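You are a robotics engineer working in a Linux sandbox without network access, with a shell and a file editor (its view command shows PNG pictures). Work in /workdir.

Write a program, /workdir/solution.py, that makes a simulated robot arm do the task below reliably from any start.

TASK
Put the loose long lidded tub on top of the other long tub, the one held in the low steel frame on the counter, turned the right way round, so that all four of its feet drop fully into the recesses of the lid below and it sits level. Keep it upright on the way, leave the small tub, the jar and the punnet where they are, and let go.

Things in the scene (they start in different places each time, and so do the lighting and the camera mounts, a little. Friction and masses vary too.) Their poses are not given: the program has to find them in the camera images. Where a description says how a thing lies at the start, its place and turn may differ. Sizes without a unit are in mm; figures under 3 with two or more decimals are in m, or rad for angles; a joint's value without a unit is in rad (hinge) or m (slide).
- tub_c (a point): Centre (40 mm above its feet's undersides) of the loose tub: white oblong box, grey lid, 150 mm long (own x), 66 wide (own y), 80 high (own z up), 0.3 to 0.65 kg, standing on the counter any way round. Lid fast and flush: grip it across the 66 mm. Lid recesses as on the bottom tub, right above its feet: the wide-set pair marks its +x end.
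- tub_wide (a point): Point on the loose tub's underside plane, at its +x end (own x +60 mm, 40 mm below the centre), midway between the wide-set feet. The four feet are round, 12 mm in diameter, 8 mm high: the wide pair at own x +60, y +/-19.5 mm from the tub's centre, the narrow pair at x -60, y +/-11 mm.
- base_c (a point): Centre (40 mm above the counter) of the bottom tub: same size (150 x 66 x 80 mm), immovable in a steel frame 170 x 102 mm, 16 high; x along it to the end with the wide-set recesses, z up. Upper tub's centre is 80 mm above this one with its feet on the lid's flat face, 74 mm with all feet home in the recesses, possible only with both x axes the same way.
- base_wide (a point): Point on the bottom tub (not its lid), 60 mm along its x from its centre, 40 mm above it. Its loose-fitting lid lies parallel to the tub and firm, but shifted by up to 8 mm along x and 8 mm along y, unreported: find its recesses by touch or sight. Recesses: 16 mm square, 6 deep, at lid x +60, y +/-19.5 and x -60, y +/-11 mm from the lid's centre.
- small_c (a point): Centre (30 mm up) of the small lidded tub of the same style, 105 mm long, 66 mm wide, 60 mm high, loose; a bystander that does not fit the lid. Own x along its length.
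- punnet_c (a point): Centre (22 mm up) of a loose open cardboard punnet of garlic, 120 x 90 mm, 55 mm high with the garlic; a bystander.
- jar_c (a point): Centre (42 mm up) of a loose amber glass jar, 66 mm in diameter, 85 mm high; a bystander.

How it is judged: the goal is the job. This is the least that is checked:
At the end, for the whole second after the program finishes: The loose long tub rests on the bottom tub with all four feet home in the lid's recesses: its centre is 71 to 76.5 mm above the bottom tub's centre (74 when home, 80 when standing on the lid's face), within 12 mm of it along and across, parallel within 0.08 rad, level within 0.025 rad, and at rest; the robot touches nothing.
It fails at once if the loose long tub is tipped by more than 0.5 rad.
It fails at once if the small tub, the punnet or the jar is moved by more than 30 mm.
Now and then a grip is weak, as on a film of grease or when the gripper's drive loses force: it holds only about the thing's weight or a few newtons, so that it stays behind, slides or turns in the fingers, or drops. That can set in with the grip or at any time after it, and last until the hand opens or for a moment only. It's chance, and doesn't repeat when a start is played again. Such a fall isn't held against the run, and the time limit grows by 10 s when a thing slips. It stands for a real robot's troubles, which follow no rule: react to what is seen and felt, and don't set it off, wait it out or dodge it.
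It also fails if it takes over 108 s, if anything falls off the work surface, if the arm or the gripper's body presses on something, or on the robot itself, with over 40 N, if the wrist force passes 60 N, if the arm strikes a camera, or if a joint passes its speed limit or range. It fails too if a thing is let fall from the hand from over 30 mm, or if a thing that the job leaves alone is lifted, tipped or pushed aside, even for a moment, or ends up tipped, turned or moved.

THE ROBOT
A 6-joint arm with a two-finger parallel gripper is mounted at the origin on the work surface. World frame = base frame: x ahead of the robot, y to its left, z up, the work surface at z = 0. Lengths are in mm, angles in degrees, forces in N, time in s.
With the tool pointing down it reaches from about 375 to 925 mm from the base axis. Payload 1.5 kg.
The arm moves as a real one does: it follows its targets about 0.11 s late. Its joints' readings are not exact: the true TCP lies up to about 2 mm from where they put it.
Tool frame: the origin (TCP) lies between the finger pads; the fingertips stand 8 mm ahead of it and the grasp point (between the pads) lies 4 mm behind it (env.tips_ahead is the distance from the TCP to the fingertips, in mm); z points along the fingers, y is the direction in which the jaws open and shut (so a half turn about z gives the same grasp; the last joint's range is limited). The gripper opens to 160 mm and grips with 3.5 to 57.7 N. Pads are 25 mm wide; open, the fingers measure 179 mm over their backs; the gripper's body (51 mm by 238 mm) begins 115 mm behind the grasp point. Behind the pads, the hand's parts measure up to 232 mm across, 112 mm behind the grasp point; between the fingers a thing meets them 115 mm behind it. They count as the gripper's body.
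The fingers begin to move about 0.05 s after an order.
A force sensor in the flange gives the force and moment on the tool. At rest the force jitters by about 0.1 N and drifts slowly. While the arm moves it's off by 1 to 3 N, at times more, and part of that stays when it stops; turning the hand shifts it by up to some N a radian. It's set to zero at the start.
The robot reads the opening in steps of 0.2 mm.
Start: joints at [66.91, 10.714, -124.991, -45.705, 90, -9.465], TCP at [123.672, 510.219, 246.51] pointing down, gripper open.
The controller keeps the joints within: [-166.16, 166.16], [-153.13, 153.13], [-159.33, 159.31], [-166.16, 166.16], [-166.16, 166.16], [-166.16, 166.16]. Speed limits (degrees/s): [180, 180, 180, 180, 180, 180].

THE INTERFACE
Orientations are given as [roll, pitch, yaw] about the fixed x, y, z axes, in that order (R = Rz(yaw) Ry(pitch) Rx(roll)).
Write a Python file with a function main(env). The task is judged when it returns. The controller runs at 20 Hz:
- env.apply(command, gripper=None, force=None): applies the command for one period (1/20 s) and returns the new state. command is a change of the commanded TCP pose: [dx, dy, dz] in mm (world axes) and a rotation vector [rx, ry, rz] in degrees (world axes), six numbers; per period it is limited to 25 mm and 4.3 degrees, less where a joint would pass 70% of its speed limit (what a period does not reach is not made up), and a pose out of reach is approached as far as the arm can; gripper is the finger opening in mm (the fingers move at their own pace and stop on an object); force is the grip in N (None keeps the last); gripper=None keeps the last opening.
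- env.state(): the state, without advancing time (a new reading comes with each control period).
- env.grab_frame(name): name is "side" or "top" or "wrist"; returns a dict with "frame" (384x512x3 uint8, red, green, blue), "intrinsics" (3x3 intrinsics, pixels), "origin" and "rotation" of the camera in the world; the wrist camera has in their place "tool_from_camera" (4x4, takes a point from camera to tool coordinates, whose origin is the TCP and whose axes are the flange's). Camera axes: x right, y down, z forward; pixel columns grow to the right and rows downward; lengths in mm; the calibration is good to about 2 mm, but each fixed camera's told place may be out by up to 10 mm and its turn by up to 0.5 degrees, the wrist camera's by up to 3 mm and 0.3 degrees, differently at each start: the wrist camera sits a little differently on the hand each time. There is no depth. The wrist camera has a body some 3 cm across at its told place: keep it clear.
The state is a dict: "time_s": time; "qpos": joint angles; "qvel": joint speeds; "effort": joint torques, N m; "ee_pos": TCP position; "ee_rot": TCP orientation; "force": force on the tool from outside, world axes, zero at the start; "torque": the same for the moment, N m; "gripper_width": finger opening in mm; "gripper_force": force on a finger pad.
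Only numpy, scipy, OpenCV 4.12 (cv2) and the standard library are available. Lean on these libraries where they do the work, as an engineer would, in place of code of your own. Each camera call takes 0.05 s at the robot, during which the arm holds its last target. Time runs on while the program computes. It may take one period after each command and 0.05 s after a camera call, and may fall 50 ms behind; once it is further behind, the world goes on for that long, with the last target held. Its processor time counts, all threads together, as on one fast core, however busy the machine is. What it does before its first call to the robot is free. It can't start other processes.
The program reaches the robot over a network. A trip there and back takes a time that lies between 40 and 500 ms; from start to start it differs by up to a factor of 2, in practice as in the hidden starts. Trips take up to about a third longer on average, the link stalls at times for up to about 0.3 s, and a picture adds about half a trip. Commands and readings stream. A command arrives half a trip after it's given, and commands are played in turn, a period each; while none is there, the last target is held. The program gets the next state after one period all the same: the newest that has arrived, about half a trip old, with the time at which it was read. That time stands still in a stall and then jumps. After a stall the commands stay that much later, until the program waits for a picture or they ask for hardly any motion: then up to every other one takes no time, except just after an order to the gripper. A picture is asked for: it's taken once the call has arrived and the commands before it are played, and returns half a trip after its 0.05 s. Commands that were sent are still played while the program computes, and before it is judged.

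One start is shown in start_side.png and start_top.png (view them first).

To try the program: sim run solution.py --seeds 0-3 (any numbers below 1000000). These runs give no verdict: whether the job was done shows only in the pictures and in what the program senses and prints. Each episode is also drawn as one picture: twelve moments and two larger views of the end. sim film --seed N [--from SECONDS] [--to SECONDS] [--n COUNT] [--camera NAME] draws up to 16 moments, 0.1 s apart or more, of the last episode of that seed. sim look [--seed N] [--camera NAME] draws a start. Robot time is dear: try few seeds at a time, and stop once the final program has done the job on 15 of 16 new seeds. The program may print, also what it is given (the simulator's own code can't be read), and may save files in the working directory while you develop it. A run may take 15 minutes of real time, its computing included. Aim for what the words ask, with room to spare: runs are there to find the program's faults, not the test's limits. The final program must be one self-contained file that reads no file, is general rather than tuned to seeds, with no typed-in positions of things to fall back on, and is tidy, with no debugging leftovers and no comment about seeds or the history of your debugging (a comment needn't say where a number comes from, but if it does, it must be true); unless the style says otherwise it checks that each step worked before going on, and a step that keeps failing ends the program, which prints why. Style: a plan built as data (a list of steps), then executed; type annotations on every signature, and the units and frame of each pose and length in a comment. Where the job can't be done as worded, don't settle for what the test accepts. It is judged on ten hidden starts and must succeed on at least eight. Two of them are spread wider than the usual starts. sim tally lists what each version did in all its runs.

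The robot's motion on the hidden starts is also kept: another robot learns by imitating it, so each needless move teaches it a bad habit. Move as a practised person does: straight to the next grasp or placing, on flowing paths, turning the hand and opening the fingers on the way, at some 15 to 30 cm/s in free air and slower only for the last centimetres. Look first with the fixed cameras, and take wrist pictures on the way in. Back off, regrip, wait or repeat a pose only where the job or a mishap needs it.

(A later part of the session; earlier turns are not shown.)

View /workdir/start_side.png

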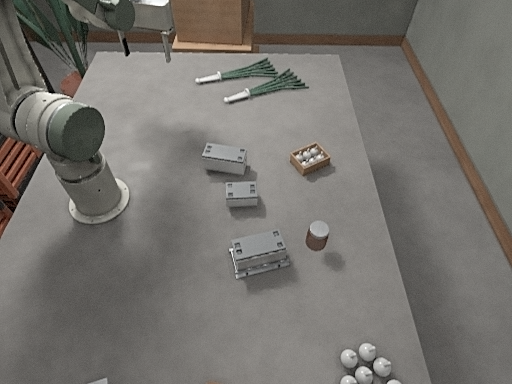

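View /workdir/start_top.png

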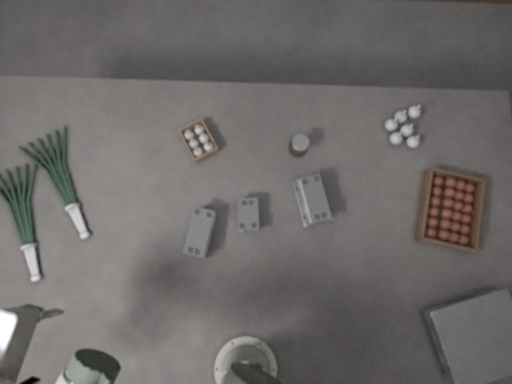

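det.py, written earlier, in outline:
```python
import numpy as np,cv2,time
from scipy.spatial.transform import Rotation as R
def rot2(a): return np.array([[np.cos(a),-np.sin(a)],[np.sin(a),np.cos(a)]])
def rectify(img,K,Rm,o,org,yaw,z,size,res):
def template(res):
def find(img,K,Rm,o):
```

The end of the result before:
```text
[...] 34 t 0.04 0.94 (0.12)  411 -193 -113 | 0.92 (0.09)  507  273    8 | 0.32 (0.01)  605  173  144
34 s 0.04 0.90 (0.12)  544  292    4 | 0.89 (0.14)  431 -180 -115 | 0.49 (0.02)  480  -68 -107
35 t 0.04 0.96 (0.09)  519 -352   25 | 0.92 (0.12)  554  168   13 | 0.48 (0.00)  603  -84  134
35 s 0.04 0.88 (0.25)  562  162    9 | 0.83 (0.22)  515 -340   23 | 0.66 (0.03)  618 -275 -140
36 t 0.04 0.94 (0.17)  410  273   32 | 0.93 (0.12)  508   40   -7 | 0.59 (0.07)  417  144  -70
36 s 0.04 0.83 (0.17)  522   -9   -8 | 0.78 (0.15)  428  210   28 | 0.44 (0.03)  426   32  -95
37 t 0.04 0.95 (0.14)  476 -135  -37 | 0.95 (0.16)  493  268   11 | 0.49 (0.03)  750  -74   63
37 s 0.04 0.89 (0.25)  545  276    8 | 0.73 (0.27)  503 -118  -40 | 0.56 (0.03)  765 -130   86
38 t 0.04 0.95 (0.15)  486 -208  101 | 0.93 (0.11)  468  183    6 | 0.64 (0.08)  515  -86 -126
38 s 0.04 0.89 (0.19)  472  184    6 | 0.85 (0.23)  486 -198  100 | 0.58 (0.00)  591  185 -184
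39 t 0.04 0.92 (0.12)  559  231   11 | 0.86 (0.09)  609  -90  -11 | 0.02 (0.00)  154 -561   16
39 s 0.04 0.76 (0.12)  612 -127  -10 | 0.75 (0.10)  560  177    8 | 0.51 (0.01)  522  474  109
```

```bash
cd /workdir; (cat det.py | sed '/^CAM=/,$d'; cat <<'E'
import pickle
def main(env):
    log=[];pics=[]
    def step(c,g=None,f=None):
        s=env.apply(c,g,f);log.append((np.array(c),s));return s
    def pic(n):
        d=env.grab_frame(n);pics.append((n,d,env.state(),len(log)));return d
    def go(p,yaw,g=None,v=200,hold=8):
        s=env.state();dp=np.array(p)-s['ee_pos']
        dr=(R.from_euler('xyz',[180,0,yaw],degrees=True)*R.from_euler('xyz',s['ee_rot'],degrees=True).inv()).as_rotvec(degrees=True)
        n=int(max(np.linalg.norm(dp)/v*20,np.linalg.norm(dr)/2.2,10));u=np.linspace(0,1,n+1);u=u**3*(10-15*u+6*u*u)
        for k in np.diff(u):step(np.r_[dp,dr]*k,g)
        for k in range(hold):s=step(np.zeros(6))
        print(np.round(p,1),round(yaw,1),'->',s['ee_pos'].round(1),s['ee_rot'].round(2),s['force'].round(2),s['torque'].round(3),s['time_s'])
    d=pic('top');r=find(d['frame'],d['intrinsics'],R.from_euler('xyz',d['rotation'],degrees=True).as_matrix(),d['origin'])[:2]
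    pic('side')
    r.sort(key=lambda b:-b[1][1]);t,b=r;print(r)
    ty,by=np.degrees(t[2]),np.degrees(b[2])
    try:
        go([*t[1],200],ty,100);pic('wrist')
        go([*t[1],130],ty,100);pic('wrist')
        go([*t[1],55],ty,100,v=100);pic('wrist')
        for k in range(30):s=step(np.zeros(6),40,40)
        pic('wrist')
        go([*t[1],165],ty);pic('wrist')
        for off in([-45,75],[-45,-90],[-40,0]):
            o=rot2(b[2])@np.array(off)
            go([*(b[1]+o),165],by);pic('wrist')
        go([*b[1],150],by);pic('wrist');pic('side')
        f0=env.state()['force'][2]
        for k in range(120):
            s=step([0,0,-.3,0,0,0])
            if s['force'][2]-f0>6:break
        for k in range(10):step(np.zeros(6))
        pic('wrist')
        for k in range(15):step(np.zeros(6),100)
        go(env.state()['ee_pos']+[0,0,70],by);pic('wrist');pic('side')
    finally: pickle.dump((log,pics),open('/workdir/data/exp.pkl','wb'))
E
) > exp.py; sim run exp.py --seeds 0; python3 -c "
import pickle,cv2,numpy as np
log,p=pickle.load(open('data/exp.pkl','rb'))
I=[x[1]['frame'] for x in p[2:]][:12]
cv2.imwrite('m.png',np.vstack([np.hstack(I[i:i+3]) for i in range(0,12,3)])[...,::-1])"
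```

View /workdir/m.png

```text
seed 0: ran (27.62 s)
  peaks (forces smoothed over 0.04 s; joint_speed as a share of its limit): {'wrist_N': 25.63, 'joint_speed': 0.49}
  printed:
    [(0.9355836510658264, array([541.65029725, -66.42230381]), np.float64(-0.8203047484373349), np.float32(0.15252003)), (0.947880208492279, array([ 540.921734  , -275.30401062]), np.float64(-0.4939413689195812), np.float32(0.16641597))]
    [541.7 -66.4 200. ] -47.0 -> [542.2 -64.1 204. ] [179.89  -0.63 -46.94] [  2.96 -10.5   -0.35] [-0.354 -0.098 -0.098] 4.8583
    [541.7 -66.4 130. ] -47.0 -> [539.1 -66.3 127. ] [179.6    0.55 -47.08] [  2.21 -10.68  -2.39] [-0.364 -0.073 -0.086] 6.3
    [541.7 -66.4  55. ] -47.0 -> [539.2 -65.8  52.4] [179.73   0.46 -47.01] [  2.82 -10.73  -0.92] [-0.35  -0.095 -0.102] 8.0167
    [541.7 -66.4 165. ] -47.0 -> [543.6 -66.5 167.9] [-179.62   -0.62  -46.95] [  3.18 -10.83  -0.03] [-0.39  -0.198 -0.098] 11.6083
    [ 536.9 -187.9  165. ] -28.3 -> [ 538.1 -189.6  167.7] [179.95  -0.43 -29.35] [  3.59 -11.48  -3.57] [-0.681 -0.102 -0.075] 13.1667
    [ 458.6 -333.2  165. ] -28.3 -> [ 459.2 -330.8  164.5] [-1.7996e+02  5.0000e-02 -2.8470e+01] [ 4.53 -8.25 -4.64] [-0.23  -0.243 -0.084] 14.95
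    [ 505.7 -256.3  165. ] -28.3 -> [ 505.7 -255.8  165.1] [-1.7983e+02 -3.0000e-02 -2.8040e+01] [ 5.04 -6.92 -4.3 ] [ 0.011 -0.36  -0.08 ] 16.4
    [ 540.9 -275.3  150. ] -28.3 -> [ 540.4 -275.4  148.7] [-1.7996e+02  1.0000e-01 -2.8330e+01] [ 4.97 -8.54 -5.3 ] [-0.38  -0.266 -0.072] 17.85
    [ 541.7 -275.   199.9] -28.3 -> [ 542.8 -275.4  197. ] [179.97  -0.37 -28.27] [ 4.96 -8.76  2.29] [-0.308 -0.137 -0.094] 25.0583
seed 0 drawn, picture: /workdir/pics/film_3_0.png
1 run
```

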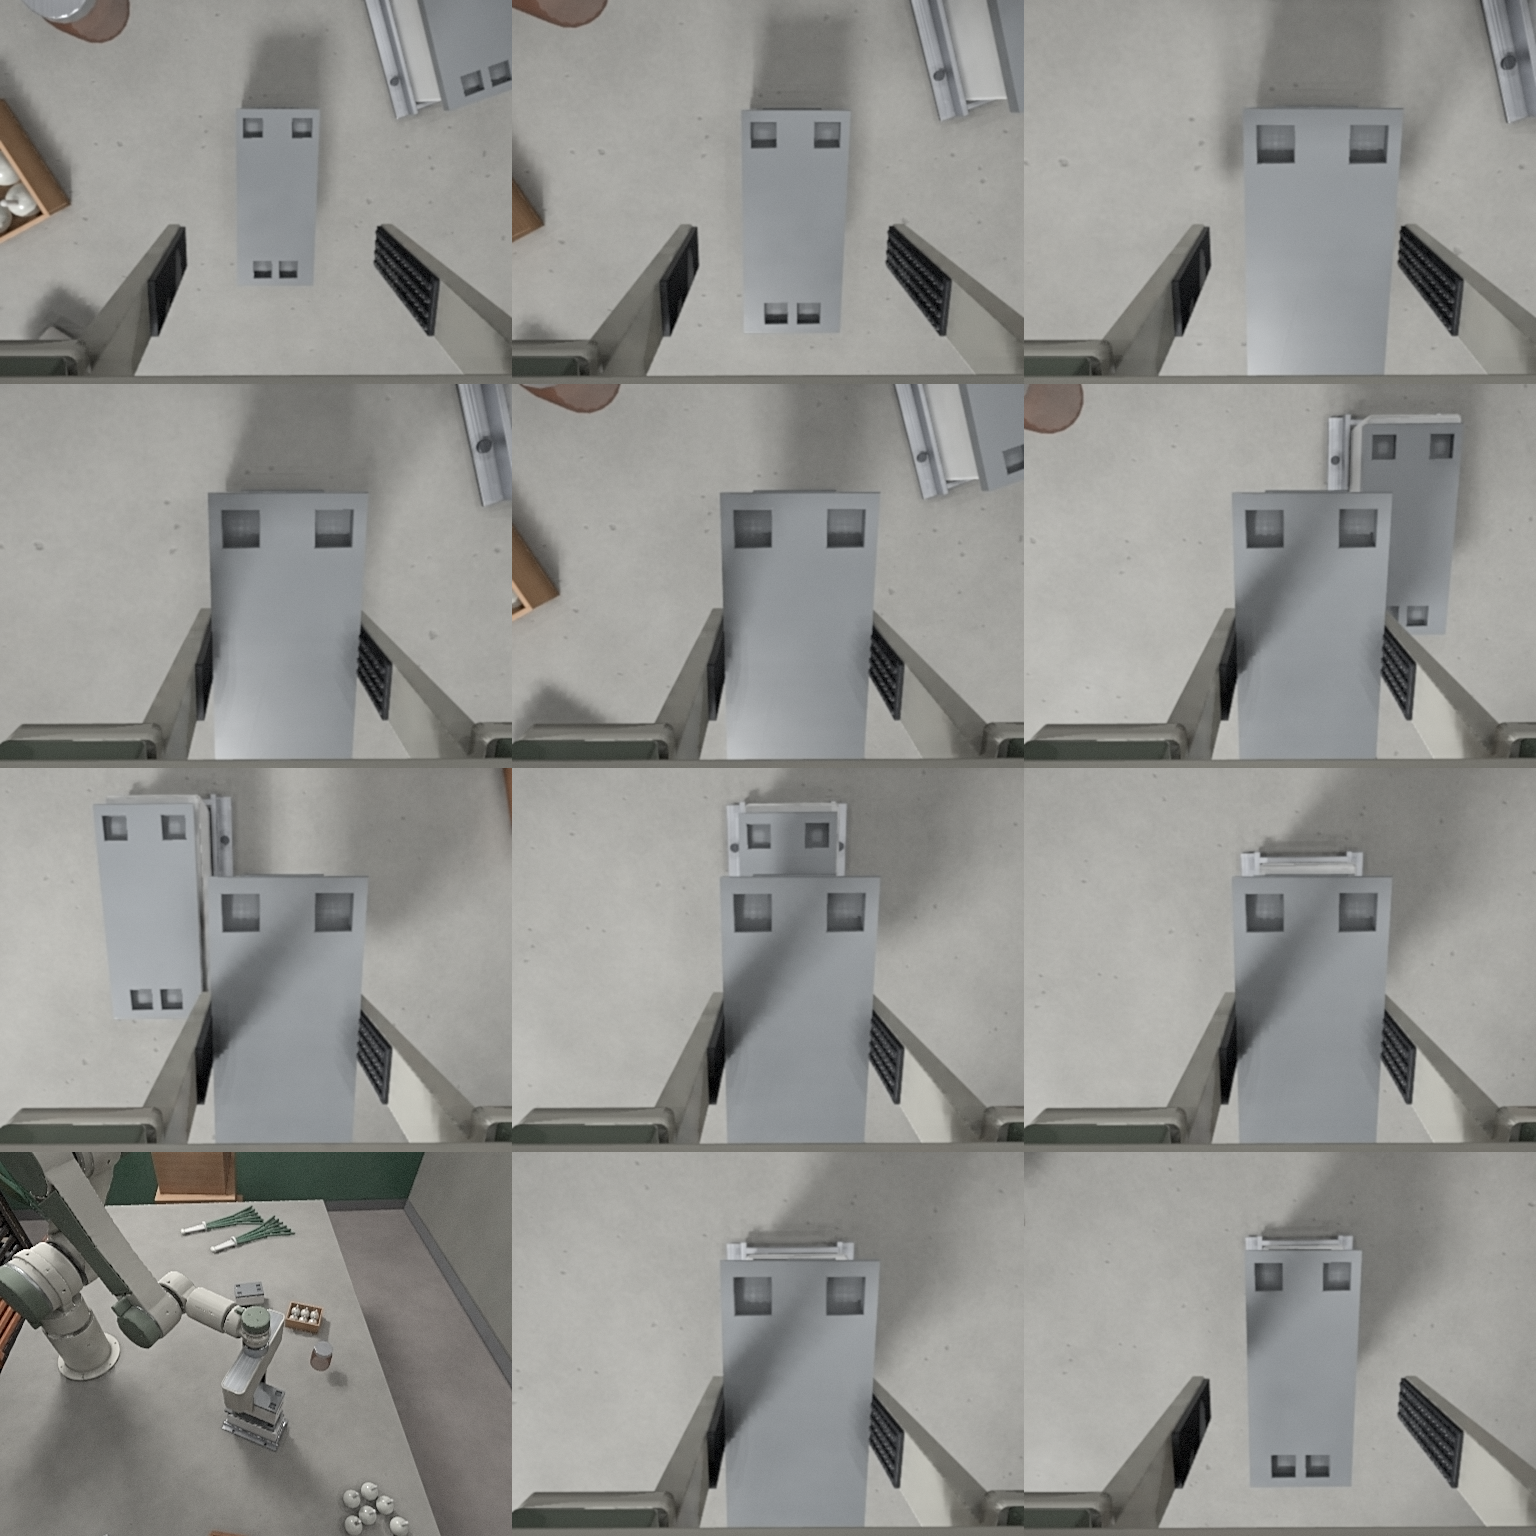

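```bash
cd /workdir; python3 -c "import matplotlib; print(matplotlib.__version__)"; python3 -c "
import pickle,cv2,numpy as np
np.set_printoptions(precision=2,suppress=True,linewidth=200)
log,p=pickle.load(open('data/exp.pkl','rb'))
c=np.cumsum([l[0] for l in log],0)[:,:3]+[123.672,510.219,246.51]
pi=[x[3] for x in p]
for i,(cm,s) in enumerate(log):
    if i%2==0 or i>330: print(i,'%.2f'%s['time_s'],c[i],s['ee_pos'],s['ee_rot'],s['force'],s['torque'],'%.1f %.1f'%(s['gripper_width'],s['gripper_force']),'PIC' if i+1 in pi or i+2 in pi else '')
for x in p: print(x[0],x[2]['time_s'],x[2]['ee_pos'])
" > o.txt; sed -n '25,100p' o.txt
```

```bash
cd /workdir; sed -n '101,400p' o.txt | cut -c1-170 | awk 'NR<70&&NR%2==0 || NR>=70'
```

```text
48 3.36 [468.61  36.84 211.51] [374.53 165.43 222.16] [179.77  -0.51   2.32] [ 4.4  -6.95 -0.79] [-0.21 -0.13 -0.07] 100.0 0.0 
50 3.42 [483.96  15.77 209.95] [387.16 148.28 220.96] [179.78  -0.54  -1.37] [ 3.3  -6.27  0.87] [-0.21 -0.16 -0.06] 100.0 0.0 
52 3.58 [497.55  -2.88 208.57] [419.74 103.39 217.47] [179.78  -0.56 -10.99] [ 5.27 -7.45 -0.42] [-0.23 -0.16 -0.06] 100.0 0.0 
54 3.63 [509.29 -18.98 207.38] [431.09  87.72 216.23] [179.79  -0.57 -14.34] [ 3.75 -7.53 -2.12] [-0.25 -0.16 -0.08] 100.0 0.0 
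56 3.77 [519.11 -32.47 206.38] [456.84  52.13 213.37] [179.8   -0.58 -21.95] [ 4.9  -9.05  0.6 ] [-0.3  -0.16 -0.09] 100.0 0.0 
58 3.87 [527.03 -43.34 205.58] [472.35  31.22 212.01] [179.84  -0.67 -26.41] [ 5.29 -8.16 -0.68] [-0.3  -0.14 -0.09] 100.0 0.0 
60 3.95 [533.1  -51.67 204.96] [485.05  13.87 210.76] [179.86  -0.71 -30.11] [ 4.35 -8.47 -0.47] [-0.32 -0.13 -0.1 ] 100.0 0.0 
62 4.07 [537.45 -57.63 204.52] [500.41  -7.51 208.93] [179.87  -0.7  -34.67] [  4.12 -10.03   1.5 ] [-0.34 -0.14 -0.09] 100.0 0.0 
64 4.17 [540.26 -61.49 204.24] [512.49 -24.23 207.55] [179.89  -0.7  -38.25] [  3.92 -10.91   0.15] [-0.35 -0.13 -0.1 ] 100.0 0.0 
66 4.25 [541.79 -63.59 204.08] [519.5  -33.89 206.67] [179.89  -0.68 -40.33] [  4.19 -10.81   0.71] [-0.35 -0.15 -0.1 ] 100.0 0.0 
68 4.37 [542.38 -64.41 204.02] [528.41 -45.75 205.51] [179.89  -0.65 -42.91] [  2.7  -10.06  -0.66] [-0.37 -0.11 -0.11] 100.0 0.0 
70 4.46 [542.47 -64.53 204.01] [533.65 -52.71 204.87] [179.88  -0.64 -44.43] [  4.19 -10.07  -0.2 ] [-0.37 -0.13 -0.11] 100.0 0.0 
72 4.54 [542.47 -64.53 204.01] [537.16 -57.37 204.46] [179.88  -0.63 -45.45] [ 3.62 -9.68 -0.21] [-0.35 -0.11 -0.11] 100.0 0.0 
74 4.67 [542.47 -64.53 204.01] [540.62 -61.97 204.11] [179.89  -0.63 -46.47] [  2.96 -10.44  -0.34] [-0.35 -0.09 -0.09] 100.0 0.0 
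76 4.78 [542.47 -64.53 204.01] [541.83 -63.57 204.03] [179.89  -0.63 -46.82] [  2.86 -10.81  -0.05] [-0.35 -0.09 -0.1 ] 100.0 0.0 
78 4.86 [542.47 -64.53 204.01] [542.24 -64.1  204.02] [179.89  -0.63 -46.94] [  2.96 -10.5   -0.35] [-0.35 -0.1  -0.1 ] 100.0 0.0 PIC
80 5.53 [542.43 -64.64 199.73] [542.46 -64.51 204.01] [179.89  -0.63 -47.  ] [  2.76 -10.57  -0.11] [-0.34 -0.09 -0.1 ] 100.0 0.0 
82 5.62 [542.22 -65.15 180.52] [542.46 -64.54 204.01] [179.89  -0.64 -47.  ] [  2.66 -10.26   0.23] [-0.36 -0.09 -0.08] 100.0 0.0 
84 5.72 [541.93 -65.85 153.5 ] [542.47 -64.54 204.01] [179.89  -0.64 -47.  ] [  2.77 -10.38   0.05] [-0.35 -0.09 -0.11] 100.0 0.0 
86 5.83 [541.72 -66.36 134.29] [542.5  -64.54 203.96] [179.89  -0.63 -47.  ] [  2.74 -10.44   0.1 ] [-0.36 -0.07 -0.09] 100.0 0.0 
88 5.88 [541.67 -66.47 130.  ] [543.03 -64.65 203.63] [179.93  -0.7  -47.  ] [  2.66 -10.55   0.79] [-0.33 -0.04 -0.1 ] 100.0 0.0 
90 6.01 [541.67 -66.47 130.  ] [546.47 -66.02 190.63] [-179.72   -1.14  -46.99] [ 3.75 -9.54  3.56] [-0.33 -0.13 -0.1 ] 100.0 0.0 
92 6.12 [541.67 -66.47 130.  ] [543.25 -66.24 159.42] [179.98  -0.38 -47.02] [  2.75 -10.08   0.07] [-0.36 -0.07 -0.12] 100.0 0.0 
94 6.22 [541.67 -66.47 130.  ] [540.72 -66.52 137.08] [179.74   0.21 -47.07] [  2.9  -12.66  -1.59] [-0.41 -0.1  -0.1 ] 100.0 0.0 
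96 6.30 [541.67 -66.47 130.  ] [539.08 -66.33 127.01] [179.6    0.55 -47.08] [  2.21 -10.68  -2.39] [-0.36 -0.07 -0.09] 100.0 0.0 PIC
98 6.97 [541.66 -66.46 128.54] [542.02 -66.77 130.71] [-179.96   -0.07  -47.02] [  2.87 -10.04  -0.08] [-0.34 -0.08 -0.1 ] 100.0 0.0 
100 7.08 [541.61 -66.42 120.74] [541.84 -66.72 130.37] [-179.98   -0.04  -47.02] [  3.15 -10.26  -0.42] [-0.35 -0.08 -0.08] 100.0 0.0 
102 7.18 [541.5  -66.34 105.88] [541.76 -66.69 130.19] [-179.99   -0.02  -47.02] [ 2.66 -9.96 -0.01] [-0.35 -0.1  -0.08] 100.0 0.0 
104 7.28 [541.37 -66.24  87.27] [541.72 -66.68 130.11] [-180.     -0.02  -47.02] [  3.14 -10.04  -0.42] [-0.34 -0.09 -0.11] 100.0 0.0 
106 7.37 [541.25 -66.15  69.96] [541.78 -66.68 129.94] [-179.99   -0.03  -47.02] [  2.91 -10.     0.05] [-0.36 -0.09 -0.11] 100.0 0.0 
108 7.47 [541.17 -66.09  58.41] [542.97 -66.93 127.21] [-179.87   -0.22  -47.01] [  3.46 -10.16   1.37] [-0.37 -0.12 -0.1 ] 100.0 0.0 
110 7.58 [541.14 -66.07  54.21] [543.1  -66.97 115.33] [-179.87   -0.22  -47.01] [  4.3  -10.47   0.56] [-0.36 -0.12 -0.1 ] 100.0 0.0 
112 7.67 [541.14 -66.07  54.01] [541.89 -66.62 100.8 ] [180.     0.02 -47.02] [ 2.78 -9.94 -1.64] [-0.33 -0.13 -0.09] 100.0 0.0 
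114 7.74 [541.14 -66.07  54.01] [541.71 -66.39  88.62] [179.99   0.05 -47.  ] [ 3.03 -9.53  1.28] [-0.33 -0.12 -0.1 ] 100.0 0.0 
116 7.87 [541.14 -66.07  54.01] [540.68 -66.24  66.7 ] [179.86   0.26 -47.01] [  3.57 -10.29  -0.1 ] [-0.35 -0.13 -0.09] 100.0 0.0 
118 7.97 [541.14 -66.07  54.01] [539.4  -65.92  54.92] [179.74   0.45 -47.02] [  2.91 -10.71  -0.85] [-0.39 -0.12 -0.11] 100.0 0.0 PIC
120 8.62 [541.14 -66.07  54.01] [541.69 -66.17  54.67] [179.99   0.03 -46.98] [  3.02 -10.85   0.08] [-0.37 -0.1  -0.1 ] 100.0 0.0 
122 8.72 [541.14 -66.07  54.01] [541.66 -66.16  54.65] [179.99   0.03 -46.98] [  2.95 -10.68   0.31] [-0.37 -0.11 -0.09] 100.0 0.0 
124 8.82 [541.14 -66.07  54.01] [541.65 -66.16  54.64] [179.99   0.03 -46.98] [  2.82 -10.5    0.03] [-0.36 -0.1  -0.1 ] 100.0 0.0 
126 8.92 [541.14 -66.07  54.01] [541.68 -66.17  54.67] [179.99   0.03 -46.98] [  2.83 -10.58   0.12] [-0.36 -0.1  -0.11] 100.0 0.0 
128 9.03 [541.14 -66.07  54.01] [541.57 -66.14  54.61] [179.99   0.04 -46.98] [  2.82 -10.74   0.22] [-0.38 -0.08 -0.1 ] 88.9 0.0 
130 9.12 [541.14 -66.07  54.01] [541.14 -66.89  54.52] [179.82  -0.03 -47.  ] [  0.84 -13.6    0.92] [-0.9   0.29 -0.16] 71.5 1.0 
132 9.22 [541.14 -66.07  54.01] [541.25 -66.3   54.47] [179.9    0.02 -46.96] [  3.42 -11.66  -1.89] [-0.64 -0.25 -0.11] 65.9 40.0 
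134 9.26 [541.14 -66.07  54.01] [541.18 -66.1   54.45] [179.94   0.06 -46.97] [ 1.13 -9.96  1.93] [-0.27  0.17 -0.1 ] 65.9 40.0 
136 9.38 [541.14 -66.07  54.01] [541.18 -66.09  54.45] [179.94   0.06 -46.97] [ 1.98 -9.89  0.78] [-0.32  0.08 -0.11] 65.9 40.0 
138 9.51 [541.14 -66.07  54.01] [541.18 -66.1   54.45] [179.94   0.06 -46.97] [ 1.98 -9.86  0.3 ] [-0.32  0.04 -0.1 ] 65.9 40.0 
140 9.61 [541.14 -66.07  54.01] [541.18 -66.1   54.45] [179.94   0.06 -46.97] [  2.05 -10.16   0.51] [-0.34  0.04 -0.1 ] 65.9 40.0 
142 9.71 [541.14 -66.07  54.01] [541.19 -66.1   54.46] [179.94   0.06 -46.97] [  2.02 -10.06   0.29] [-0.34  0.04 -0.1 ] 65.9 40.0 
144 9.81 [541.14 -66.07  54.01] [541.18 -66.1   54.45] [179.94   0.06 -46.97] [  1.84 -10.35   0.5 ] [-0.35  0.03 -0.12] 65.9 40.0 
146 9.93 [541.14 -66.07  54.01] [541.18 -66.1   54.45] [179.94   0.06 -46.97] [  2.3  -10.24   0.37] [-0.35  0.04 -0.1 ] 65.9 40.0 
148 10.03 [541.14 -66.07  54.01] [541.19 -66.1   54.45] [179.94   0.06 -46.97] [  1.94 -10.2    0.11] [-0.35  0.03 -0.1 ] 65.9 40.0 PIC
150 10.67 [541.15 -66.07  54.73] [541.18 -66.1   54.45] [179.94   0.06 -46.97] [  2.04 -10.1    0.58] [-0.34  0.04 -0.09] 65.9 40.0 
152 10.80 [541.2  -66.11  68.26] [541.18 -66.09  54.45] [179.94   0.06 -46.97] [  1.92 -10.12   0.38] [-0.35  0.05 -0.1 ] 65.9 40.0 
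154 10.90 [541.34 -66.21  99.91] [541.18 -66.1   54.45] [179.94   0.06 -46.97] [  2.03 -10.05   0.75] [-0.34  0.04 -0.09] 65.9 40.0 
156 10.97 [541.49 -66.31 136.18] [541.18 -66.09  54.45] [179.94   0.06 -46.97] [  1.81 -10.13   0.68] [-0.35  0.04 -0.1 ] 65.9 40.0 
158 11.09 [541.59 -66.38 159.59] [541.18 -66.09  54.46] [179.94   0.06 -46.97] [  3.26 -10.41  -1.67] [-0.42 -0.29 -0.1 ] 65.7 40.0 
160 11.20 [541.61 -66.4  164.56] [538.06 -65.45  56.31] [179.62   0.58 -46.99] [ 2.49 -9.98 -8.75] [-0.41 -0.13 -0.09] 65.9 40.0 
162 11.30 [541.61 -66.4  164.56] [535.16 -64.44  74.26] [179.37   1.05 -46.99] [  1.93 -11.07  -8.18] [-0.35 -0.09 -0.08] 65.9 40.0 
164 11.38 [541.61 -66.4  164.56] [536.15 -64.73 100.59] [179.48   0.83 -46.98] [  2.62 -11.55  -6.1 ] [-0.39 -0.06 -0.1 ] 65.9 40.0 
166 11.51 [541.61 -66.4  164.56] [541.69 -65.98 150.43] [-179.87   -0.21  -46.95] [  3.79 -10.7   -2.39] [-0.39 -0.16 -0.09] 65.9 40.0 
168 11.61 [541.61 -66.4  164.56] [543.55 -66.46 167.89] [-179.62   -0.62  -46.95] [  3.18 -10.83  -0.03] [-0.39 -0.2  -0.1 ] 65.7 40.0 PIC
170 12.28 [541.47 -70.73 164.62] [541.19 -66.01 163.79] [179.95   0.13 -46.98] [  2.92 -10.3   -4.6 ] [-0.37 -0.11 -0.08] 65.9 40.0 
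172 12.38 [540.79 -92.03 164.95] [541.39 -66.19 164.15] [179.97   0.09 -46.99] [ 2.74 -9.91 -4.52] [-0.36 -0.11 -0.1 ] 65.9 40.0 
174 12.47 [ 539.65 -127.47  165.5 ] [541.45 -66.3  164.32] [179.98   0.07 -47.  ] [ 2.81 -9.88 -4.31] [-0.36 -0.1  -0.1 ] 65.9 40.0 
176 12.54 [ 538.52 -162.9   166.04] [541.49 -66.33 164.4 ] [179.99   0.07 -47.  ] [  3.02 -10.18  -4.43] [-0.35 -0.1  -0.11] 65.9 40.0 
178 12.68 [ 537.84 -184.2   166.37] [541.53 -68.72 164.61] [-179.95    0.07  -46.4 ] [ 2.82 -9.54 -4.75] [-0.23 -0.12 -0.11] 65.7 40.0 
180 12.76 [ 537.7  -188.53  166.43] [541.75 -75.32 165.27] [-179.77    0.05  -44.79] [ 3.08 -5.37 -3.96] [ 0.22 -0.14 -0.11] 65.7 40.0 
182 12.88 [ 537.7  -188.53  166.43] [ 541.15 -109.9   166.4 ] [-179.79   -0.14  -39.55] [ 2.69 -7.05 -3.96] [-0.12 -0.14 -0.09] 65.7 40.0 
184 12.98 [ 537.7  -188.53  166.43] [ 539.91 -147.8   167.07] [-179.93   -0.29  -34.54] [  3.88 -11.56  -3.67] [-0.5  -0.12 -0.08] 65.9 40.0 
186 13.03 [ 537.7  -188.53  166.43] [ 539.35 -162.3   167.36] [-180.     -0.35  -32.75] [  4.35 -13.27  -4.11] [-0.67 -0.11 -0.06] 65.9 40.0 
188 13.17 [ 537.7  -188.53  166.43] [ 538.11 -189.59  167.71] [179.95  -0.43 -29.35] [  3.59 -11.48  -3.57] [-0.68 -0.1  -0.07] 65.9 40.0 PIC
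190 13.86 [ 536.43 -190.86  166.41] [ 537.89 -188.27  166.54] [-179.89   -0.18  -28.31] [ 3.88 -9.02 -4.32] [-0.31 -0.14 -0.09] 65.9 40.0 
192 13.94 [ 529.49 -203.54  166.26] [ 537.88 -188.27  166.51] [-179.89   -0.18  -28.31] [ 3.94 -8.76 -4.18] [-0.32 -0.14 -0.09] 65.9 40.0 
194 14.06 [ 515.87 -228.42  165.98] [ 537.86 -188.27  166.49] [-179.9    -0.17  -28.31] [ 3.99 -8.64 -4.12] [-0.32 -0.14 -0.08] 65.9 40.0 
196 14.18 [ 498.05 -261.    165.61] [ 537.85 -188.28  166.48] [-179.9    -0.17  -28.31] [ 3.9  -8.54 -4.19] [-0.31 -0.15 -0.08] 65.9 40.0 
198 14.28 [ 480.22 -293.58  165.24] [ 537.69 -188.43  166.43] [-179.83   -0.16  -28.15] [ 5.1  -7.35 -3.9 ] [-0.11 -0.26 -0.09] 65.7 40.0 
Traceback (most recent call last):
  File "<string>", line 1, in <module>
    import matplotlib; print(matplotlib.__version__)
    ^^^^^^^^^^^^^^^^^
ModuleNotFoundError: No module named 'matplotlib'
```

```text
202 14.47 [ 459.67 -331.14  164.81] [ 522.33 -214.93  165.01] [-179.82    0.04  -27.99] [ 6.31 -6.22 -3.28] [-0.03 -0.31 -0.09] 65.7 40.0 
206 14.67 [ 458.39 -333.47  164.79] [ 487.45 -279.2   164.58] [179.97   0.11 -28.28] [ 4.24 -9.47 -4.01] [-0.4  -0.17 -0.08] 65.9 40.0 
210 14.88 [ 458.39 -333.47  164.79] [ 460.51 -327.85  164.73] [179.73   0.09 -28.68] [  2.55 -12.92  -4.87] [-0.82  0.13 -0.09] 65.9 40.0 
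214 15.60 [ 461.12 -329.03  164.8 ] [ 458.77 -332.88  164.77] [-179.99    0.03  -28.27] [ 4.21 -9.35 -4.25] [-0.29 -0.16 -0.09] 65.9 40.0 
218 15.80 [ 490.51 -281.13  164.93] [ 458.68 -333.06  164.77] [-180.      0.03  -28.28] [ 4.44 -8.52 -4.64] [-0.31 -0.17 -0.09] 65.9 40.0 
222 16.00 [ 505.45 -256.79  165.  ] [ 459.47 -331.96  164.78] [179.88   0.05 -28.53] [  2.74 -10.86  -3.81] [-0.58  0.04 -0.08] 65.9 40.0 
226 16.20 [ 505.45 -256.79  165.  ] [ 483.9  -292.2   164.17] [-179.96    0.13  -28.55] [ 3.9  -9.66 -5.45] [-0.28 -0.15 -0.09] 65.7 40.0 
230 16.40 [ 505.45 -256.79  165.  ] [ 505.72 -255.81  165.07] [-179.83   -0.03  -28.04] [ 5.04 -6.92 -4.3 ] [ 0.01 -0.36 -0.08] 65.7 40.0 PIC
234 17.16 [ 516.82 -262.47  160.23] [ 505.11 -257.37  164.98] [179.99   0.   -28.42] [ 4.32 -8.65 -4.42] [-0.31 -0.17 -0.07] 65.9 40.0 
238 17.32 [ 539.18 -273.66  150.87] [ 505.13 -257.37  164.98] [179.99   0.   -28.42] [ 4.31 -8.64 -4.84] [-0.31 -0.16 -0.09] 65.9 40.0 
242 17.54 [ 541.25 -274.7   150.  ] [ 512.68 -261.85  162.13] [179.97  -0.02 -28.46] [ 2.68 -7.3  -4.52] [-0.25  0.04 -0.08] 65.9 40.0 
246 17.76 [ 541.25 -274.7   150.  ] [ 536.84 -273.93  150.88] [-179.96    0.04  -28.37] [ 5.04 -9.07 -5.06] [-0.37 -0.36 -0.09] 65.7 40.0 
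250 19.08 [ 541.25 -274.7   149.4 ] [ 541.28 -274.7   150.14] [-179.99   -0.01  -28.24] [ 4.5  -8.87 -4.22] [-0.31 -0.17 -0.09] 65.9 40.0 
254 19.26 [ 541.25 -274.7   148.2 ] [ 541.27 -274.7   150.14] [-179.99   -0.01  -28.24] [ 4.55 -8.76 -4.38] [-0.32 -0.17 -0.09] 65.9 40.0 
258 19.48 [ 541.25 -274.7   147.  ] [ 541.29 -274.71  150.13] [-179.99   -0.01  -28.24] [ 4.4  -8.67 -4.7 ] [-0.31 -0.16 -0.09] 65.9 40.0 
262 19.68 [ 541.25 -274.7   145.8 ] [ 541.26 -274.71  148.69] [-179.99   -0.01  -28.24] [ 4.33 -8.49 -4.18] [-0.29 -0.16 -0.09] 65.9 40.0 
266 19.88 [ 541.25 -274.7   144.6 ] [ 541.24 -274.68  147.11] [-179.99    0.01  -28.24] [ 4.14 -8.6  -3.97] [-0.31 -0.17 -0.08] 65.9 40.0 
270 20.05 [ 541.25 -274.7   143.4 ] [ 541.24 -274.7   146.17] [-179.99    0.    -28.24] [ 4.19 -8.6  -4.05] [-0.3  -0.18 -0.08] 65.9 40.0 
274 20.28 [ 541.25 -274.7   142.2 ] [ 541.25 -274.69  144.88] [-179.99    0.    -28.24] [ 4.16 -8.98 -3.84] [-0.31 -0.16 -0.08] 65.9 40.0 
278 20.48 [ 541.25 -274.7   141.  ] [ 541.25 -274.7   143.69] [-179.99    0.    -28.24] [ 4.77 -8.9  -4.11] [-0.31 -0.18 -0.1 ] 65.9 40.0 
282 20.68 [ 541.25 -274.7   139.8 ] [ 541.25 -274.71  142.54] [-179.99   -0.    -28.24] [ 4.99 -8.76 -4.34] [-0.33 -0.18 -0.1 ] 65.9 40.0 
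286 20.86 [ 541.25 -274.7   138.6 ] [ 541.26 -274.71  141.45] [-179.99   -0.    -28.24] [ 4.66 -9.01 -3.65] [-0.31 -0.16 -0.1 ] 65.9 40.0 
290 21.06 [ 541.25 -274.7   137.4 ] [ 541.26 -274.71  140.25] [-179.99   -0.    -28.24] [ 4.26 -8.96 -3.9 ] [-0.31 -0.15 -0.08] 65.9 40.0 
294 21.26 [ 541.25 -274.7   136.2 ] [ 541.26 -274.71  139.05] [-179.99   -0.    -28.24] [ 4.6  -8.77 -3.57] [-0.3  -0.16 -0.1 ] 65.9 40.0 
298 21.48 [ 541.25 -274.7   135.  ] [ 541.26 -274.71  137.7 ] [-179.99   -0.    -28.24] [ 4.21 -8.25 -3.79] [-0.28 -0.15 -0.08] 65.9 40.0 
302 21.68 [ 541.25 -274.7   133.8 ] [ 541.25 -274.71  136.55] [-179.99   -0.    -28.24] [ 4.39 -8.5  -4.52] [-0.3  -0.16 -0.1 ] 65.9 40.0 
306 21.83 [ 541.25 -274.7   132.6 ] [ 541.26 -274.71  135.6 ] [-179.99   -0.    -28.24] [ 4.75 -8.04 -3.86] [-0.29 -0.17 -0.09] 65.9 40.0 
310 22.07 [ 541.25 -274.7   131.4 ] [ 541.68 -275.02  134.68] [180.    -0.09 -28.24] [ 3.32 -7.9  -0.58] [-0.2  -0.02 -0.08] 65.7 40.0 
314 22.15 [ 541.25 -274.7   130.2 ] [ 541.95 -275.19  134.65] [179.99  -0.15 -28.23] [ 2.48 -7.22  1.43] [-0.06  0.22 -0.08] 65.7 40.0 
318 22.42 [ 541.25 -274.7   129.6 ] [ 542.94 -275.85  134.55] [179.96  -0.37 -28.23] [-0.22 -5.31 11.62] [ 0.61  1.17 -0.08] 65.7 40.0 
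322 22.67 [ 541.25 -274.7   129.6 ] [ 543.39 -276.15  134.51] [179.95  -0.47 -28.22] [-1.19 -5.21 14.59] [ 0.81  1.49 -0.08] 65.7 40.0 
326 22.87 [ 541.25 -274.7   129.6 ] [ 544.16 -276.66  134.45] [179.93  -0.64 -28.22] [-2.55 -2.91 20.97] [ 1.31  2.17 -0.08] 65.7 40.0 PIC
330 23.58 [ 541.25 -274.7   129.6 ] [ 544.6  -276.94  134.47] [179.92  -0.74 -28.21] [-2.49 -3.98 21.32] [ 1.19  1.99 -0.05] 65.7 40.0 
332 23.72 [ 541.25 -274.7   129.6 ] [ 544.6  -276.94  134.47] [179.92  -0.74 -28.21] [-2.77 -3.89 21.58] [ 1.19  1.97 -0.06] 65.7 40.0 
334 23.77 [ 541.25 -274.7   129.6 ] [ 544.6  -276.94  134.47] [179.92  -0.73 -28.21] [-2.7  -4.17 21.53] [ 1.19  1.98 -0.04] 65.7 40.0 
335 23.86 [ 541.25 -274.7   129.6 ] [ 541.8  -275.35  130.48] [179.97  -0.16 -28.25] [ 3.5  -8.5  -1.69] [-0.29 -0.03 -0.1 ] 76.8 0.0 
336 23.92 [ 541.25 -274.7   129.6 ] [ 541.91 -275.04  130.2 ] [180.    -0.14 -28.23] [ 4.73 -8.9   0.1 ] [-0.28 -0.17 -0.09] 87.9 0.0 
337 23.97 [ 541.25 -274.7   129.6 ] [ 541.91 -275.13  130.22] [179.99  -0.15 -28.23] [ 4.44 -8.64  0.12] [-0.31 -0.15 -0.08] 95.6 0.0 
338 23.98 [ 541.25 -274.7   129.6 ] [ 541.79 -275.15  130.13] [179.99  -0.13 -28.24] [ 4.33 -8.86  0.17] [-0.31 -0.13 -0.09] 96.8 0.0 
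339 24.03 [ 541.25 -274.7   129.6 ] [ 541.63 -275.08  129.94] [179.99  -0.1  -28.24] [ 4.34 -9.07 -0.52] [-0.31 -0.14 -0.1 ] 99.0 0.0 
340 24.06 [ 541.25 -274.7   129.6 ] [ 541.67 -274.98  129.94] [180.    -0.09 -28.24] [ 4.54 -8.77 -0.56] [-0.29 -0.14 -0.08] 99.4 0.0 
341 24.06 [ 541.25 -274.7   129.6 ] [ 541.67 -274.98  129.94] [180.    -0.09 -28.24] [ 4.54 -8.77 -0.56] [-0.29 -0.14 -0.08] 99.4 0.0 
342 24.06 [ 541.25 -274.7   130.2 ] [ 541.67 -274.98  129.94] [180.    -0.09 -28.24] [ 4.54 -8.77 -0.56] [-0.29 -0.14 -0.08] 99.4 0.0 
343 24.06 [ 541.25 -274.7   133.65] [ 541.67 -274.98  129.94] [180.    -0.09 -28.24] [ 4.54 -8.77 -0.56] [-0.29 -0.14 -0.08] 99.4 0.0 
344 24.30 [ 541.25 -274.7   141.01] [ 541.5  -274.9   129.81] [-180.     -0.05  -28.24] [ 5.01 -9.21 -0.03] [-0.32 -0.17 -0.09] 100.0 0.0 
345 24.37 [ 541.25 -274.7   151.82] [ 541.43 -274.84  129.73] [-179.99   -0.03  -28.24] [ 4.8  -8.87  0.1 ] [-0.33 -0.16 -0.12] 100.0 0.0 
346 24.39 [ 541.25 -274.7   164.6 ] [ 541.43 -274.8   129.71] [-179.99   -0.03  -28.23] [ 4.85 -8.98  0.08] [-0.31 -0.17 -0.09] 100.0 0.0 
347 24.43 [ 541.25 -274.7   177.38] [ 541.42 -274.81  129.72] [-179.99   -0.03  -28.23] [ 5.1  -9.23  0.17] [-0.32 -0.16 -0.09] 100.0 0.0 
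348 24.48 [ 541.25 -274.7   188.18] [ 541.41 -274.86  129.73] [-180.     -0.03  -28.24] [ 4.84 -9.07 -0.28] [-0.33 -0.17 -0.09] 100.0 0.0 
349 24.53 [ 541.25 -274.7   195.54] [ 541.36 -274.78  129.67] [-179.99   -0.02  -28.24] [ 4.67 -9.23  0.32] [-0.32 -0.16 -0.08] 100.0 0.0 
350 24.62 [ 541.25 -274.7   199.  ] [ 541.23 -274.71  129.56] [-179.99    0.    -28.24] [ 4.75 -8.5   0.2 ] [-0.31 -0.16 -0.09] 100.0 0.0 
351 24.66 [ 541.25 -274.7   199.6 ] [ 541.14 -274.66  129.49] [-179.99    0.03  -28.24] [ 4.82 -8.51  0.51] [-0.32 -0.18 -0.09] 100.0 0.0 
352 24.71 [ 541.25 -274.7   199.6 ] [ 540.25 -274.07  129.29] [-179.96    0.23  -28.24] [ 4.57 -9.32 -0.7 ] [-0.33 -0.19 -0.08] 100.0 0.0 
353 24.77 [ 541.25 -274.7   199.6 ] [ 537.95 -272.62  131.13] [-179.91    0.7   -28.26] [ 3.32 -8.94 -3.51] [-0.29 -0.11 -0.08] 100.0 0.0 
354 24.81 [ 541.25 -274.7   199.6 ] [ 537.18 -271.98  136.19] [-179.88    0.88  -28.26] [ 2.88 -8.11 -3.59] [-0.28 -0.12 -0.08] 100.0 0.0 
355 24.85 [ 541.25 -274.7   199.6 ] [ 537.41 -272.07  144.65] [-179.89    0.86  -28.26] [ 4.52 -8.57 -3.27] [-0.3  -0.14 -0.08] 100.0 0.0 
356 24.92 [ 541.25 -274.7   199.6 ] [ 538.87 -273.09  162.57] [-179.93    0.56  -28.27] [ 4.62 -8.64 -1.44] [-0.33 -0.15 -0.08] 100.0 0.0 
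357 24.97 [ 541.25 -274.7   199.6 ] [ 540.38 -274.    176.89] [-179.96    0.22  -28.27] [ 3.52 -8.36  0.69] [-0.32 -0.16 -0.1 ] 100.0 0.0 
358 25.01 [ 541.25 -274.7   199.6 ] [ 541.62 -274.78  187.54] [180.    -0.08 -28.27] [  3.53 -10.13   1.6 ] [-0.33 -0.14 -0.1 ] 100.0 0.0 PIC
359 25.06 [ 541.25 -274.7   199.6 ] [ 542.76 -275.45  197.01] [179.97  -0.37 -28.27] [ 4.96 -8.76  2.29] [-0.31 -0.14 -0.09] 100.0 0.0 PIC
top 0.3583 [122.84 508.32 242.49]
side 0.9083 [122.85 508.33 242.5 ]
wrist 5.4167 [542.45 -64.48 204.01]
wrist 6.8833 [542.18 -66.82 130.99]
wrist 8.5667 [541.67 -66.17  54.65]
wrist 10.6583 [541.18 -66.09  54.45]
wrist 12.1667 [540.77 -65.8  163.12]
wrist 13.725 [ 537.94 -188.28  166.65]
wrist 15.4833 [ 458.64 -333.02  164.79]
wrist 16.9167 [ 505.12 -257.39  165.  ]
wrist 18.425 [ 541.32 -274.7   150.17]
side 18.9417 [ 541.29 -274.67  150.13]
wrist 23.4167 [ 544.6  -276.95  134.48]
wrist 25.6167 [ 540.6  -274.05  198.21]
side 26.1417 [ 541.24 -274.53  199.49]
```

```bash
cd /workdir; cat > fr.py <<'E'
from det import *
def proj(P,K,Rm,o):
    q=(P-o)@Rm@K.T;return q[:,:2]/q[:,2:]
def box(b,hx,hy,z0,z1):
    c=np.array([[i*hx,j*hy] for i in(-1,1) for j in(-1,1)])@rot2(b[2]).T+b[1]
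    return np.r_[np.c_[c,[z0]*4],np.c_[c,[z1]*4]]
def frame_score(img,cam,b,both):
    g=np.log(img.astype('f4').mean(2)+8)
    E=np.abs(cv2.GaussianBlur(g,(0,0),.8)-cv2.GaussianBlur(g,(0,0),1.6))
    m=np.zeros(g.shape,'u1')
    def fill(P,v):cv2.fillConvexPoly(m,cv2.convexHull(np.round(proj(P,*cam)).astype('i4')),v)
    fill(box(b,87,53,0,16),1)
    for q in both:fill(box(q,80,39,0,80),0)
    return E[m>0].mean()*100
rows=[];
for s in range(40):
    out=[];cr=[]
    ref=None
    for c in CAM:
        img=cv2.imread(f'bank/{c}_{s}.png');r=find(img,*CAM[c])
        if ref is None: r=sorted(r[:2],key=lambda b:b[1][1]);ref=r
        else: r=[min(r,key=lambda q:np.linalg.norm(q[1]-b[1])+100*abs(np.sin((q[2]-b[2])/2))) for b in ref]
        out.append([frame_score(img,CAM[c],b,r) for b in r])
        if c=='top':timg=img
    out=np.array(out);lr=np.log(out[:,0]/out[:,1]);print(s,out.round(2).ravel(),lr.round(2),[round(np.degrees(b[2])) for b in ref])
    b=ref[int(lr.sum()>0)]
    P=rectify(timg,*CAM['top'],b[1]-rot2(b[2])@[110,110],b[2],80,(220,220),1)
    for sg in(-1,1):cv2.rectangle(P,(98,110+sg*43),(122,110+sg*53),(0,0,255))
    rows.append(P)
cv2.imwrite('m.png',np.vstack([np.hstack(rows[i:i+8]) for i in range(0,40,8)]))
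E
python3 fr.py
```

View /workdir/m.png

```text
0 [1.82 1.24 6.07 1.65] [0.39 1.3 ] [-28, -48]
1 [1.26 2.78 0.83 5.82] [-0.79 -1.95] [-155, 27]
2 [ 1.08  2.93  1.67 11.06] [-0.99 -1.89] [135, -25]
3 [1.2  2.45 2.18 6.81] [-0.71 -1.14] [-10, 2]
4 [0.9  4.44 0.78 6.19] [-1.6  -2.07] [142, -27]
5 [1.87 1.3  5.7  1.34] [0.36 1.45] [-13, 48]
6 [1.69 0.54 4.   0.7 ] [1.14 1.74] [-8, -87]
7 [2.46 1.4  4.66 2.15] [0.57 0.77] [-18, 174]
8 [1.27 1.6  1.04 2.78] [-0.23 -0.99] [70, 15]
9 [2.33 0.63 4.9  0.88] [1.31 1.71] [16, -72]
10 [1.9  0.59 2.97 1.18] [1.17 0.93] [-23, -43]
11 [1.13 1.16 0.82 2.78] [-0.03 -1.22] [-75, -27]
12 [2.47 0.95 2.91 0.92] [0.95 1.15] [-20, -63]
13 [1.09 0.78 6.35 2.23] [0.33 1.05] [-15, 72]
14 [1.11 2.53 1.72 7.47] [-0.83 -1.47] [57, 18]
15 [1.05 1.53 0.81 2.92] [-0.38 -1.28] [-14, -28]
16 [1.89 0.84 7.51 0.91] [0.81 2.11] [-8, -14]
17 [0.53 3.05 1.28 5.57] [-1.75 -1.47] [-118, -9]
18 [1.07 3.12 0.84 9.17] [-1.07 -2.39] [-25, -27]
19 [1.53 2.95 0.72 2.8 ] [-0.66 -1.36] [-68, -25]
20 [0.69 0.73 1.84 1.65] [-0.06  0.11] [-143, 0]
21 [2.52 1.02 5.67 2.19] [0.9  0.95] [-24, 94]
22 [2.33 1.15 3.06 0.78] [0.71 1.37] [9, -120]
23 [0.96 1.76 1.15 3.91] [-0.6  -1.22] [-92, -24]
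24 [1.26 4.54 1.6  8.16] [-1.28 -1.63] [-160, -2]
25 [3.29 0.81 2.52 1.08] [1.41 0.85] [-7, 101]
26 [0.58 2.24 0.77 3.  ] [-1.34 -1.36] [-70, 9]
27 [1.26 3.06 1.28 2.4 ] [-0.89 -0.63] [42, -11]
28 [1.36 2.87 1.58 4.55] [-0.75 -1.06] [165, -29]
29 [0.95 4.24 1.24 5.1 ] [-1.49 -1.42] [160, -13]
30 [3.47 1.38 5.59 0.85] [0.92 1.88] [7, 31]
31 [1.99 0.74 3.   1.42] [0.99 0.75] [-4, 165]
32 [0.47 3.96 1.32 5.54] [-2.13 -1.43] [65, -10]
33 [3.07 0.36 3.07 0.8 ] [2.14 1.35] [-17, 114]
34 [0.76 2.97 0.81 8.05] [-1.36 -2.3 ] [-113, 8]
35 [2.54 0.48 2.53 1.61] [1.66 0.46] [25, 13]
36 [1.8  0.74 2.22 1.3 ] [0.89 0.53] [-7, 32]
37 [0.82 3.44 1.33 5.4 ] [-1.43 -1.4 ] [-37, 11]
38 [1.1  1.86 0.79 2.68] [-0.53 -1.22] [101, 6]
39 [4.21 0.78 3.25 1.19] [1.68 1.01] [-11, 11]
```

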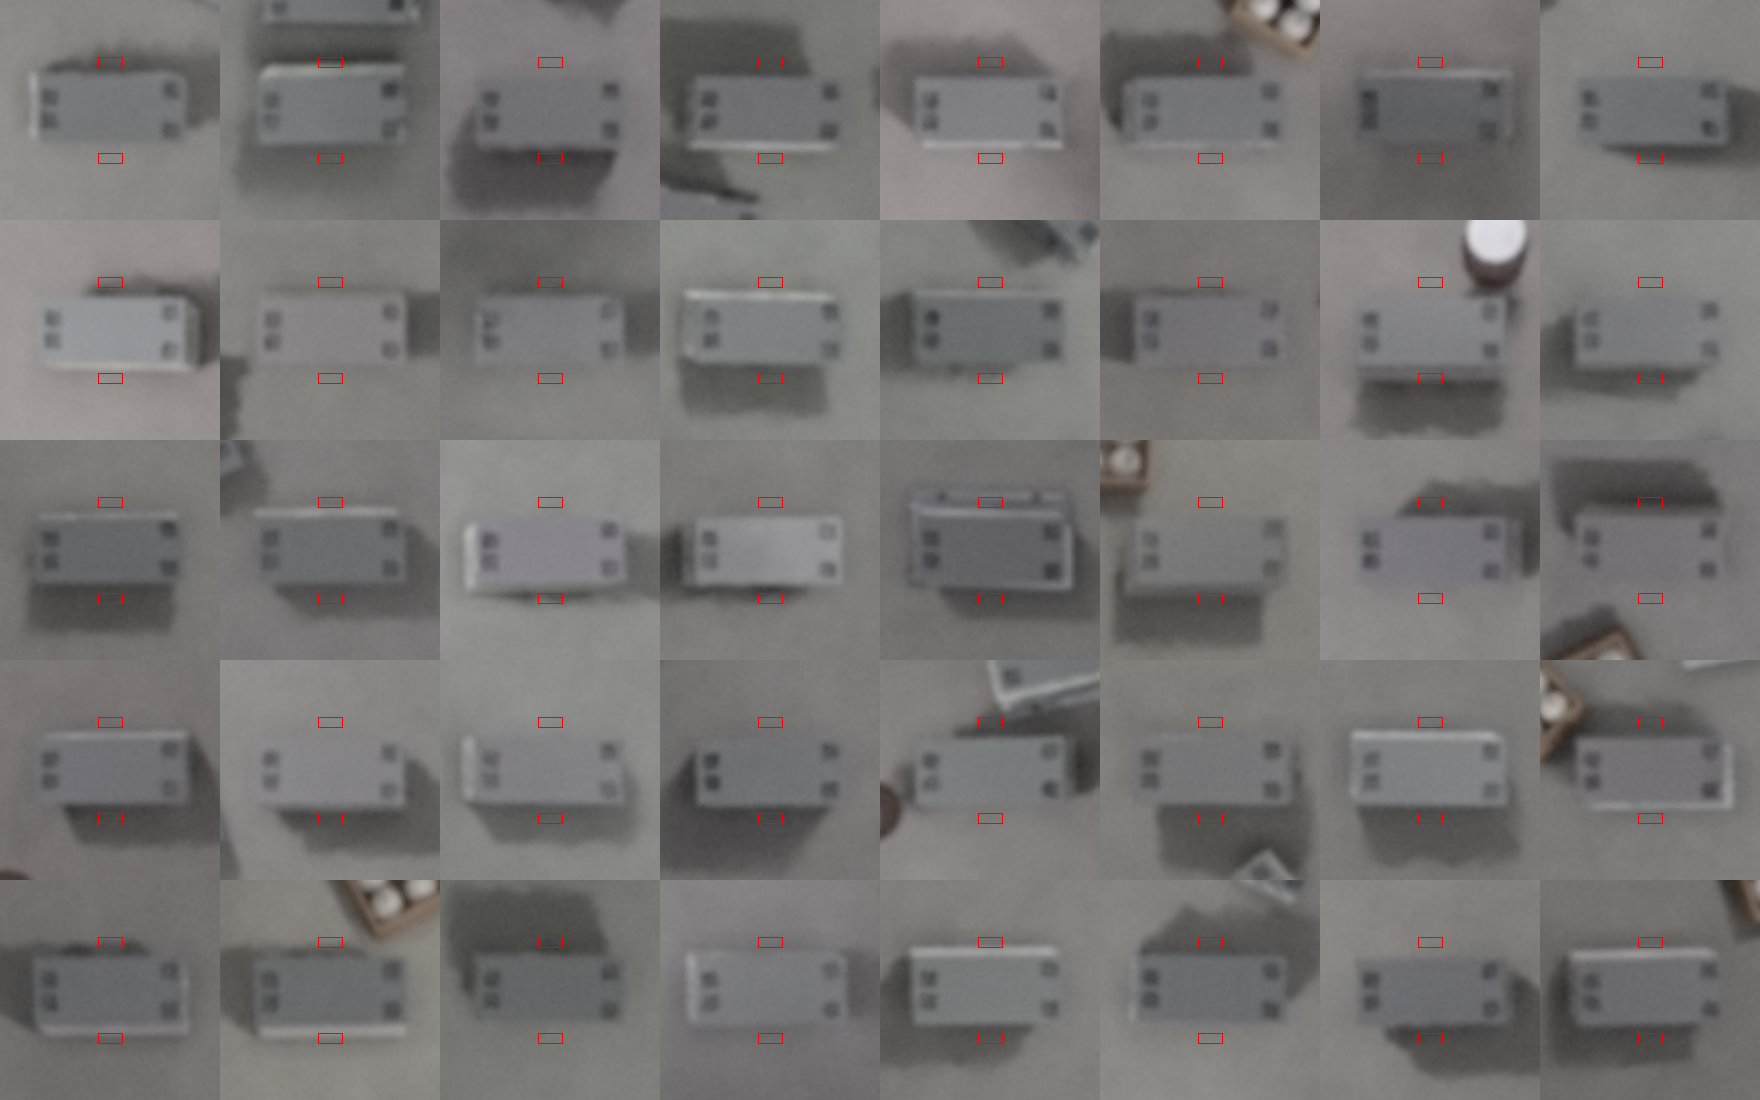

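```bash
cd /workdir; seq 40 119 | xargs -P 1 -I{} sh -c 'for c in top side; do p=$(sim look --seed {} --camera $c | cut -d" " -f2); mv $p bank/${c}_{}.png; done'; python3 -c "
import cv2,numpy as np
I=[cv2.resize(cv2.imread(f'bank/side_{i}.png')[110:330,190:340],None,fx=3,fy=3,interpolation=cv2.INTER_CUBIC) for i in (20,8,11,36)]
cv2.imwrite('m.png',np.hstack(I))"
```

View /workdir/m.png

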